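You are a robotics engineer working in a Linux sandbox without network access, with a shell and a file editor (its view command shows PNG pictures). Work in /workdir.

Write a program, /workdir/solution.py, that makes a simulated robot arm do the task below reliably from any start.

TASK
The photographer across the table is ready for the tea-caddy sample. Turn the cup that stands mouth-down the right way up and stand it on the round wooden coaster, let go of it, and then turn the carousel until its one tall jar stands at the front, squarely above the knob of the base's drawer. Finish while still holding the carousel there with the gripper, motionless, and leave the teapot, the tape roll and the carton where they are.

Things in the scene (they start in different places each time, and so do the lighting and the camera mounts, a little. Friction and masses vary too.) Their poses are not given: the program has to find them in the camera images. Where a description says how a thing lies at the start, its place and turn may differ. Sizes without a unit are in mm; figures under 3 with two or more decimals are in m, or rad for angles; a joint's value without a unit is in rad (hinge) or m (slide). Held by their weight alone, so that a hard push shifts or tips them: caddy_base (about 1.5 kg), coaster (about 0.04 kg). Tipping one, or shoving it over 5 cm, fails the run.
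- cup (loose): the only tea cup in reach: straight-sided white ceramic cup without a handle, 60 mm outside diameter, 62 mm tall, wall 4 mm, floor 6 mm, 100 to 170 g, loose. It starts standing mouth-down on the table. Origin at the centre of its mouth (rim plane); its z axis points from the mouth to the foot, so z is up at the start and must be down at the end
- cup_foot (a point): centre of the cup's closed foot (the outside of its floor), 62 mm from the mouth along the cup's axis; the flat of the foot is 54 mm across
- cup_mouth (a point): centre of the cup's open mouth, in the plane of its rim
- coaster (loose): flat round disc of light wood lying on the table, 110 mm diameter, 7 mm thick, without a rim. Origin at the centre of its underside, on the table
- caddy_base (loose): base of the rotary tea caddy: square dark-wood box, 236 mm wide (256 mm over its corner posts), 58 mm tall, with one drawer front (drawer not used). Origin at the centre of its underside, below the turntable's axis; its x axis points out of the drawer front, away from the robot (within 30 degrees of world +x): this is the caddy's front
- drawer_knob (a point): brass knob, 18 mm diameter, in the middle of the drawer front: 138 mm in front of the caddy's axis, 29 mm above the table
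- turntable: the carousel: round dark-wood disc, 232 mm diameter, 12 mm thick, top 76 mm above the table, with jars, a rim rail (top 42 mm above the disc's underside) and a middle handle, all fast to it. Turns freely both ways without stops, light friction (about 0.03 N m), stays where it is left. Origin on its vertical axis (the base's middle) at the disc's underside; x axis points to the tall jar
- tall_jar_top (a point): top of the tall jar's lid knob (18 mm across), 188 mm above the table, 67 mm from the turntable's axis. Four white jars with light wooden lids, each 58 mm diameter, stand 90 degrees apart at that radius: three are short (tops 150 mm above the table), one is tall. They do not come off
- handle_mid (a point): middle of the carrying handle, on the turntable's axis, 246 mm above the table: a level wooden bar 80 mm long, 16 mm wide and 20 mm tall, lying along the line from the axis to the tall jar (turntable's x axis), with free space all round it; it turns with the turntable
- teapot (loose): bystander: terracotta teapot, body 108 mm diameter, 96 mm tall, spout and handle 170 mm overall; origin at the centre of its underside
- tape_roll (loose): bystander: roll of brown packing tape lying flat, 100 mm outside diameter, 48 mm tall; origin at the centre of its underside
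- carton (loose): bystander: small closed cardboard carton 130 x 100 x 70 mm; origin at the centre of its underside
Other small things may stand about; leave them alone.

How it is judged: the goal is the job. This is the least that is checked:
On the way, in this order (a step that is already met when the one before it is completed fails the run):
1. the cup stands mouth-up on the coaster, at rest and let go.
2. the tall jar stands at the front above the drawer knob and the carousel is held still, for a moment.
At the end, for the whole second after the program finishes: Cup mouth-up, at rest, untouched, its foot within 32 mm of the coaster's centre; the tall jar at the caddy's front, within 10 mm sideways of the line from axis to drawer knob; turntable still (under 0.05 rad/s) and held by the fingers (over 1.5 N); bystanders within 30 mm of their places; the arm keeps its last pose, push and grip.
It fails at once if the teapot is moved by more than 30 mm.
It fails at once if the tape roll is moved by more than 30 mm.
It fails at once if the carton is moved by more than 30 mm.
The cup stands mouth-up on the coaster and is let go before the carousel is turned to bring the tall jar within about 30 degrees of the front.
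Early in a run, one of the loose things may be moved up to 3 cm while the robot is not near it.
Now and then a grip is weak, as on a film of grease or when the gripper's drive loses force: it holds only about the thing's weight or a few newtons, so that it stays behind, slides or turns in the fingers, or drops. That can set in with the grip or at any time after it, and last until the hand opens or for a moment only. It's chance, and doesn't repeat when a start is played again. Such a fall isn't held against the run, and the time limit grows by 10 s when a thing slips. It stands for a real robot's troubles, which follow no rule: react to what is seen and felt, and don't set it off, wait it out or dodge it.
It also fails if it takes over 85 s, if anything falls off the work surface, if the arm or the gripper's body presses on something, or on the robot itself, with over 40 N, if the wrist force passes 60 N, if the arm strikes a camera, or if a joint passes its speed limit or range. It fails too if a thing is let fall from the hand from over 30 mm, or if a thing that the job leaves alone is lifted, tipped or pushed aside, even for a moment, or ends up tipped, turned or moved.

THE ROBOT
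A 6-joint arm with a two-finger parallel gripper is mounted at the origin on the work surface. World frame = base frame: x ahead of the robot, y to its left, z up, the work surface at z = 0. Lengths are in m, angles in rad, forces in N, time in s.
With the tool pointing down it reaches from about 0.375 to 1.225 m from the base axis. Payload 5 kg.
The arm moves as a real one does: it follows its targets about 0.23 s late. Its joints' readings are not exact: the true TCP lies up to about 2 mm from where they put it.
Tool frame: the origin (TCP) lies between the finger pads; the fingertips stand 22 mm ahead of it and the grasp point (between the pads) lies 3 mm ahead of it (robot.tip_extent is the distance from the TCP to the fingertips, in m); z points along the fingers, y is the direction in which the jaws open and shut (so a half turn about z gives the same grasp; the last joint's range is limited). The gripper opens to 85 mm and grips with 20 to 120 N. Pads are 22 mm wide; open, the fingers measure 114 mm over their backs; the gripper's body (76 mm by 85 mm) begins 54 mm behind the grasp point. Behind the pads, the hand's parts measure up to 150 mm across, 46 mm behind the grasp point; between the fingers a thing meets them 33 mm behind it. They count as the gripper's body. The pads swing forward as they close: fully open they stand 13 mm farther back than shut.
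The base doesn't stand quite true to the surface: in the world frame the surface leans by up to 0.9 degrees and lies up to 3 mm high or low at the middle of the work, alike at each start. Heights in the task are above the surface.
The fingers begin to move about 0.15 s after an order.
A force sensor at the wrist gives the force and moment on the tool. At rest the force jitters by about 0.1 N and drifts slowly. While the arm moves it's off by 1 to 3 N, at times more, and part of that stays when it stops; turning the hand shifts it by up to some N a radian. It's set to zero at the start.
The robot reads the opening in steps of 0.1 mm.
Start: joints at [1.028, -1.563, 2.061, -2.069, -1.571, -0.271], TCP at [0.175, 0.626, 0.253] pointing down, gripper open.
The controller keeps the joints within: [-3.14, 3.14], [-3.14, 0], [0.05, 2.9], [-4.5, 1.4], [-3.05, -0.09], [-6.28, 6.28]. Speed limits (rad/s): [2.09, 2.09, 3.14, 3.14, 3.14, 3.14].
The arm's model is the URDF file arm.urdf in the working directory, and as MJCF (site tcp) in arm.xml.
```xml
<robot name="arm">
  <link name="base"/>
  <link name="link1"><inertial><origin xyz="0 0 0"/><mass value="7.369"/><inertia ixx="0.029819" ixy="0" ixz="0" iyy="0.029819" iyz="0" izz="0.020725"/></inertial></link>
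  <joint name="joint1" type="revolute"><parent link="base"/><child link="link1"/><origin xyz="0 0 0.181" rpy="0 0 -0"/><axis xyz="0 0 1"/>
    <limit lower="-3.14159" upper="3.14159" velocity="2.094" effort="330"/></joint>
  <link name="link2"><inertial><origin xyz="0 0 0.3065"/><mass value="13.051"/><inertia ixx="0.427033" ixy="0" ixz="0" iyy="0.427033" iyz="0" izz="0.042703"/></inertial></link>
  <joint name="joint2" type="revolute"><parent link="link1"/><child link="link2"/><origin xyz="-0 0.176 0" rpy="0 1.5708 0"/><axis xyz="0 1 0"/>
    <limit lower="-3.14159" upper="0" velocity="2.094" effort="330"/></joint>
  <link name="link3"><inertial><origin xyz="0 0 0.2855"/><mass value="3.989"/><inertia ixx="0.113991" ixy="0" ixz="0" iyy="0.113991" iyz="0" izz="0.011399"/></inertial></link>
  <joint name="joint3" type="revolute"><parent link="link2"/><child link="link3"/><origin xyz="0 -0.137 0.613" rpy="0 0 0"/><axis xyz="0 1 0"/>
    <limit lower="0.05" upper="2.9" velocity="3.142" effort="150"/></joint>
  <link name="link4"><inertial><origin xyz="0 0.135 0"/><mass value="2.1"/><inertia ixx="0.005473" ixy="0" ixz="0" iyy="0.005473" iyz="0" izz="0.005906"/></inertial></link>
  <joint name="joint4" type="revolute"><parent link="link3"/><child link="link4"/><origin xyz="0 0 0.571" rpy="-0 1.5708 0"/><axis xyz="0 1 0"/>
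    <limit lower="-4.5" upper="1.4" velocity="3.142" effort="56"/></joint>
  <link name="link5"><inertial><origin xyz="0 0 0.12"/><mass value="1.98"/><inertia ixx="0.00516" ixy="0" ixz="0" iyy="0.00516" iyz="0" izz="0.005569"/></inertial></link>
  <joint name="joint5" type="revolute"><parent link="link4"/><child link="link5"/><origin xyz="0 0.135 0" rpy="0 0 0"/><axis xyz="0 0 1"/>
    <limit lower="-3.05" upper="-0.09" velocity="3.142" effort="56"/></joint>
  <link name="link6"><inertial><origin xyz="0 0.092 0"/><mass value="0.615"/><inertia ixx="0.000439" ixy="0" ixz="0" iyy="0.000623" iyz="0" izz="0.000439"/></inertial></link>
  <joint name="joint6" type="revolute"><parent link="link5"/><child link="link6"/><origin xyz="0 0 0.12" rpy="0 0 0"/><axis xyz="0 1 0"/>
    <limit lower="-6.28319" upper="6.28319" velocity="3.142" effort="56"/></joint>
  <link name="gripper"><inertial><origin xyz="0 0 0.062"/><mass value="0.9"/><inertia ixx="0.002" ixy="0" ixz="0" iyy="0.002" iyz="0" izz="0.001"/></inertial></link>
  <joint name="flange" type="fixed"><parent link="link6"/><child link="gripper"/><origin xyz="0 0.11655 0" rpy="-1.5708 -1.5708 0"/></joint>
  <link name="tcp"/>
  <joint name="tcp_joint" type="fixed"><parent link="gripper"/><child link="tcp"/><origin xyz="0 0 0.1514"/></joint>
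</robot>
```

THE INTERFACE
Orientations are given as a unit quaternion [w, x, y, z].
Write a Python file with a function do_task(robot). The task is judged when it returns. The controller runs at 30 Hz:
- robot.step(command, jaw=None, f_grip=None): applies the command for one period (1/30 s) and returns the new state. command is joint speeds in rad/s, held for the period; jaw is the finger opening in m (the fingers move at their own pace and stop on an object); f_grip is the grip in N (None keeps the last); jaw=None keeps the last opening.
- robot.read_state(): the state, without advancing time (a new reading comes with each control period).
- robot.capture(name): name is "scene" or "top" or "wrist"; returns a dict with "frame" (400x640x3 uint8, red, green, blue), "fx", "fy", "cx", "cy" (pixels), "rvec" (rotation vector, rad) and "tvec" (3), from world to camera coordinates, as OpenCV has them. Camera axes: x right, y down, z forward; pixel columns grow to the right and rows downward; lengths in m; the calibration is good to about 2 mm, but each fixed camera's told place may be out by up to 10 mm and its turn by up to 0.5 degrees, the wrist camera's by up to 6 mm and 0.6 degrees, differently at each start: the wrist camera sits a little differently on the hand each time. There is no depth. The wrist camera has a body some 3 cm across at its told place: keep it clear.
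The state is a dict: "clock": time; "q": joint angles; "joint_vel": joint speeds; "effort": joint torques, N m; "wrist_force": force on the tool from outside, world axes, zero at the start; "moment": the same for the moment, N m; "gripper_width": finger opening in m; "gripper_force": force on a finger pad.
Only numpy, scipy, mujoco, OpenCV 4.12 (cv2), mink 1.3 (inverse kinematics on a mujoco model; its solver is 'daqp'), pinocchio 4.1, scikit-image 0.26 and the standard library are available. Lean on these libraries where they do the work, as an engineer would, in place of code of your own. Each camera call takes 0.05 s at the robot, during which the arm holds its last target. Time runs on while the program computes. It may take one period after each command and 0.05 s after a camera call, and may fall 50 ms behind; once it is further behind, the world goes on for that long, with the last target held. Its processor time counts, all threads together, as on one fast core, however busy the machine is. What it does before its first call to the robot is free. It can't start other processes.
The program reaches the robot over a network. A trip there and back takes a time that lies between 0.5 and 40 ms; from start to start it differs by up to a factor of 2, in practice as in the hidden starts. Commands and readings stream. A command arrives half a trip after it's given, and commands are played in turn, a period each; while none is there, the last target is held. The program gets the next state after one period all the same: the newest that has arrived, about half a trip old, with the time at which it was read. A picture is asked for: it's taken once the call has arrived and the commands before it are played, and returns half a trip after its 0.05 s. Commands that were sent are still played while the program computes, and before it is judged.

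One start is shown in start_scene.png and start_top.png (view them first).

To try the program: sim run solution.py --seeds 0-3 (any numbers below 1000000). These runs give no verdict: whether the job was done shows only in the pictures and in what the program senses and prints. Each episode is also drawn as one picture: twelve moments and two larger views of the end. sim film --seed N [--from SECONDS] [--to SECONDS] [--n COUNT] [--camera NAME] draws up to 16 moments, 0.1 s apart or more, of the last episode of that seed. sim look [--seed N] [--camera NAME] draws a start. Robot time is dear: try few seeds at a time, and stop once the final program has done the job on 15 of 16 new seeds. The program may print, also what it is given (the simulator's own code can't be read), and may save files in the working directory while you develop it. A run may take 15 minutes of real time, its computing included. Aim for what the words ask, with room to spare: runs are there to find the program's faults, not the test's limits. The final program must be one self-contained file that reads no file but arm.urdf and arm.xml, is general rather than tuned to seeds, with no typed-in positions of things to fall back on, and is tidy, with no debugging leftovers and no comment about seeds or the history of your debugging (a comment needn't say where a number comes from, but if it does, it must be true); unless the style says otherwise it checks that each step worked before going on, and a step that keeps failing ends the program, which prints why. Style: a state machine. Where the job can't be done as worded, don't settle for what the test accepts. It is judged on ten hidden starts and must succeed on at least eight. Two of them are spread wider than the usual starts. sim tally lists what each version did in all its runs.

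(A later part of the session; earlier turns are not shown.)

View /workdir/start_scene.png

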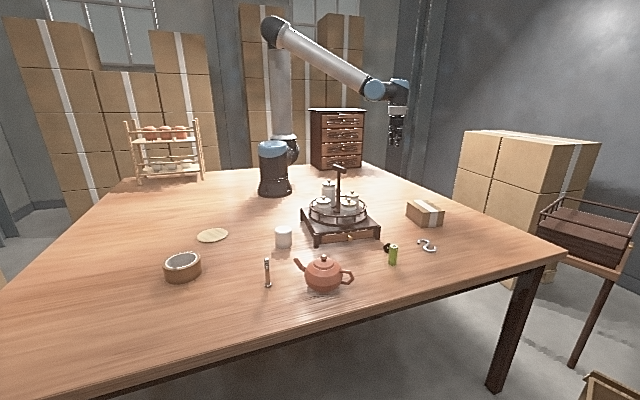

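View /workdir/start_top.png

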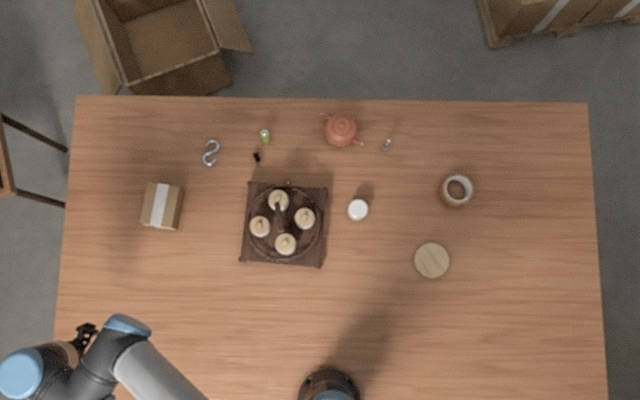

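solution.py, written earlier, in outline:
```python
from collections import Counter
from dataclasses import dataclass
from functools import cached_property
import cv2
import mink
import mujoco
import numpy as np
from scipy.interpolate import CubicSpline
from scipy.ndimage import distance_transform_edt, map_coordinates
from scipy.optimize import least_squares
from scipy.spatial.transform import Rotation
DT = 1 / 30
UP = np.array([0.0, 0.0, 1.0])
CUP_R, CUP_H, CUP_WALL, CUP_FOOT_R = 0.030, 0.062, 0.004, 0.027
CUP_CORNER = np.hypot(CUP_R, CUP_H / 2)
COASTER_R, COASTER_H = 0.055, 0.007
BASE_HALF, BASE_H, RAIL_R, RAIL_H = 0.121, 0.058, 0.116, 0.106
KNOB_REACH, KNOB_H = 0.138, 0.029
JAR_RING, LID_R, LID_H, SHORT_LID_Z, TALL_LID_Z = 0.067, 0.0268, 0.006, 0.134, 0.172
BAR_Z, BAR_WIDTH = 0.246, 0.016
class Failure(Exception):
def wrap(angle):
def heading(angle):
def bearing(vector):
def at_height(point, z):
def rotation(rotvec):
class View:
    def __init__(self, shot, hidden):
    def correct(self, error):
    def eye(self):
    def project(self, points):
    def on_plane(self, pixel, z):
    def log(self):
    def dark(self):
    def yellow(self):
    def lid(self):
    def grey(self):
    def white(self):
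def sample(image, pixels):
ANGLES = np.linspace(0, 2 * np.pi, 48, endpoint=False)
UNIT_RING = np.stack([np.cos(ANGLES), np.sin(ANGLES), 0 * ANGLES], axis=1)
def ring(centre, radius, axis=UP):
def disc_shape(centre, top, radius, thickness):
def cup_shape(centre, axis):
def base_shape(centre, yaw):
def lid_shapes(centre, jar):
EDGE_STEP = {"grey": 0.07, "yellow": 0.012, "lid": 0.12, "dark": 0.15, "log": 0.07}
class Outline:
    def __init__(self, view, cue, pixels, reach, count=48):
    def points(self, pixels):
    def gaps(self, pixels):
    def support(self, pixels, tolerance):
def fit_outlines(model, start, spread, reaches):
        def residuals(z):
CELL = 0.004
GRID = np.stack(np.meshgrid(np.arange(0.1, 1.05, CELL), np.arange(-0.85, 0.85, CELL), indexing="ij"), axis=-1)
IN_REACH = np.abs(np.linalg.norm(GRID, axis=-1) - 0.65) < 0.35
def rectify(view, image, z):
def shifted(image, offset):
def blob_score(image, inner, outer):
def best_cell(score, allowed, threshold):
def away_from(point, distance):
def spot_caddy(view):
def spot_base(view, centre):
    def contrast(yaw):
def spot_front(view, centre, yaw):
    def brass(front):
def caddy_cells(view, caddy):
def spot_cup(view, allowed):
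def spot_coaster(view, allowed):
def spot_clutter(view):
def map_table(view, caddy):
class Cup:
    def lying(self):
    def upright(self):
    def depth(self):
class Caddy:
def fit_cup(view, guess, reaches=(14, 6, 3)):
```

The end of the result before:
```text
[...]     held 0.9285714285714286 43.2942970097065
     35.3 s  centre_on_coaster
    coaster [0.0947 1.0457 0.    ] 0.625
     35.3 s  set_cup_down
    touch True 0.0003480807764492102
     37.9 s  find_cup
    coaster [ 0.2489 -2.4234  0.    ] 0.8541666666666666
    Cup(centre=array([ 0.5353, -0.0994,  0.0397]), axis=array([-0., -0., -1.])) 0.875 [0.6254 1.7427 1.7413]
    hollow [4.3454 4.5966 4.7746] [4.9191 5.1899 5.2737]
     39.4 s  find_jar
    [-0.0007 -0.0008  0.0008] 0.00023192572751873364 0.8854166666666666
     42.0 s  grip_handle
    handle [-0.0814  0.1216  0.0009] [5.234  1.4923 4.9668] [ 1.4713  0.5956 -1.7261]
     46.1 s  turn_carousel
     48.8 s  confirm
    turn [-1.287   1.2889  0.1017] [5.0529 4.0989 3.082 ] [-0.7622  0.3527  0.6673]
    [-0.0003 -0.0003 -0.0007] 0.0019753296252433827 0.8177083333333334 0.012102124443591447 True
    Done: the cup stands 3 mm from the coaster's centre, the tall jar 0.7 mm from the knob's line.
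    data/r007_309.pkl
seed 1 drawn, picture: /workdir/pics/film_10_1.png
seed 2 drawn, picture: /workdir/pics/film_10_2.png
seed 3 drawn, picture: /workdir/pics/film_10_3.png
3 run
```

```bash
cd /workdir; cat > util.py <<'E'
from solution import *
import solution,pickle,glob
np.set_printoptions(precision=2,suppress=True,linewidth=200)
class Fake:
    tip_extent=.022
    def __init__(s,c): s.c=c
    def read_state(s): return s.c['state']
    def capture(s,n): return s.c
def load(f): return pickle.load(open(f,'rb'))
def view_of(c):
    a=Arm(Fake(c)); a.mount_error=c['mount']
    return (a.wrist_view() if c['name']=='wrist' else a.top_view()),a
def draw(v,shapes,cue='grey'):
    im=v.rgb[...,::-1].astype(np.uint8).copy(); im[v.visible==0]//=2
    for sh in shapes:
        px=v.project(sh); o=Outline(v,cue,px,3)
        for p,f in zip(o.points(px),o.found): cv2.circle(im,tuple(int(a) for a in p.round()),1,(0,255,0) if f else (0,0,255),-1)
    return im
def grid(ims,n,name):
    ims=list(ims)
    while len(ims)%n: ims.append(np.zeros_like(ims[0]))
    cv2.imwrite(name,np.vstack([np.hstack(ims[i:i+n]) for i in range(0,len(ims),n)]))
E
cat > t5.py <<'E'
from util import *
import sys
ims=[]
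for f in sys.argv[1:]:
    caps,log=load(f)[:2]
    for c in caps:
        if c['by'].startswith('if_still'):
            v,a=view_of(c); h=Cup(*c['held']); r=[]
            g=np.array([0,0,GRIP_SHORT])
            for ang,d in [(0,0),(.15,0),(-.15,0),(.3,0),(-.3,0),(.6,0),(-.6,0),(0,[.005,0,0]),(0,[-.005,0,0]),(0,[0,0,.005]),(0,[0,0,.01]),(0,[-.004,0,.004]),(0,[.007,0,.007])]:
                R=rotation([0,ang,0]); r.append(cup_support(v,in_world(Cup(g+R@(h.centre-g)+d,R@h.axis),*a.tool)))
            print(c['by'][14:].ljust(18),np.array(r))
            w=in_world(h,*a.tool); ims.append(draw(v,[cup_shape(w.centre,w.axis)],'log')[120:,210:530])
    F=np.array([s['wrist_force'] for _,_,s in log]); T=[s['clock'] for _,_,s in log]
    d=np.linalg.norm(F[4:]-F[:-4],axis=1); print([(round(T[i+4],1),round(d[i])) for i in range(1,len(d)-1) if d[i]>8 and d[i]>=d[i-1] and d[i]>d[i+1]])
grid(ims,6,'m1.png')
E
python t5.py data/r00[567]*
```

View /workdir/m1.png

View /workdir/pics/film_10_2.png

```text
lift_cup           [0.83 0.86 0.93 0.96 1.   0.34 0.39 0.   0.07 0.06 0.03 0.72 0.11]
carry_to_patch     [1.   0.89 1.   0.3  0.59 0.12 0.13 0.   0.   1.   0.21 0.   0.06]
turn_cup           [1.   1.   1.   1.   1.   0.16 0.27 0.   0.   0.19 0.14 0.4  0.03]
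[(11.6, 11), (12.0, 10), (17.6, 22), (17.8, 20)]
lift_cup           [1.   1.   1.   0.89 1.   0.43 0.18 0.   0.   0.07 0.03 0.41 0.14]
carry_to_patch     [1.   1.   1.   0.46 0.96 0.21 0.14 0.   0.   0.24 0.06 0.21 0.29]
turn_cup           [1.   1.   1.   0.78 1.   0.46 0.18 0.07 0.   0.11 0.   0.62 0.26]
lift_cup           [1.   0.6  1.   0.4  0.28 0.31 0.09 0.19 0.37 0.56 0.27 0.46 0.41]
turn_cup           [0.87 0.55 1.   0.33 0.19 0.15 0.15 0.26 0.4  0.63 0.42 0.49 0.45]
carry_to_coaster   [0.59 0.45 0.76 0.38 0.39 0.23 0.09 0.26 0.29 0.49 0.55 0.49 0.35]
centre_on_coaster  [0.77 0.4  0.79 0.2  0.36 0.15 0.18 0.23 0.26 0.78 0.53 0.41 0.22]
[(12.0, 9), (18.3, 19), (18.4, 18), (30.6, 8), (37.0, 21), (37.2, 20)]
lift_cup           [0.7  0.97 0.68 1.   0.74 0.2  0.27 0.   0.14 0.1  0.09 0.6  0.13]
carry_to_patch     [1.   0.97 1.   0.4  0.67 0.13 0.22 0.   0.04 0.77 0.12 0.13 0.18]
turn_cup           [1.   1.   1.   0.67 1.   0.13 0.23 0.   0.   0.19 0.09 0.3  0.03]
lift_cup           [1.   0.63 0.93 0.45 0.28 0.32 0.17 0.22 0.39 0.57 0.3  0.45 0.45]
turn_cup           [0.93 0.6  0.85 0.36 0.21 0.29 0.29 0.42 0.39 0.75 0.28 0.28 0.45]
carry_to_coaster   [0.93 0.84 0.68 0.36 0.21 0.27 0.17 0.49 0.21 0.8  0.26 0.25 0.47]
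[(12.8, 9), (17.5, 18), (17.7, 17), (37.1, 25), (37.2, 24)]
```

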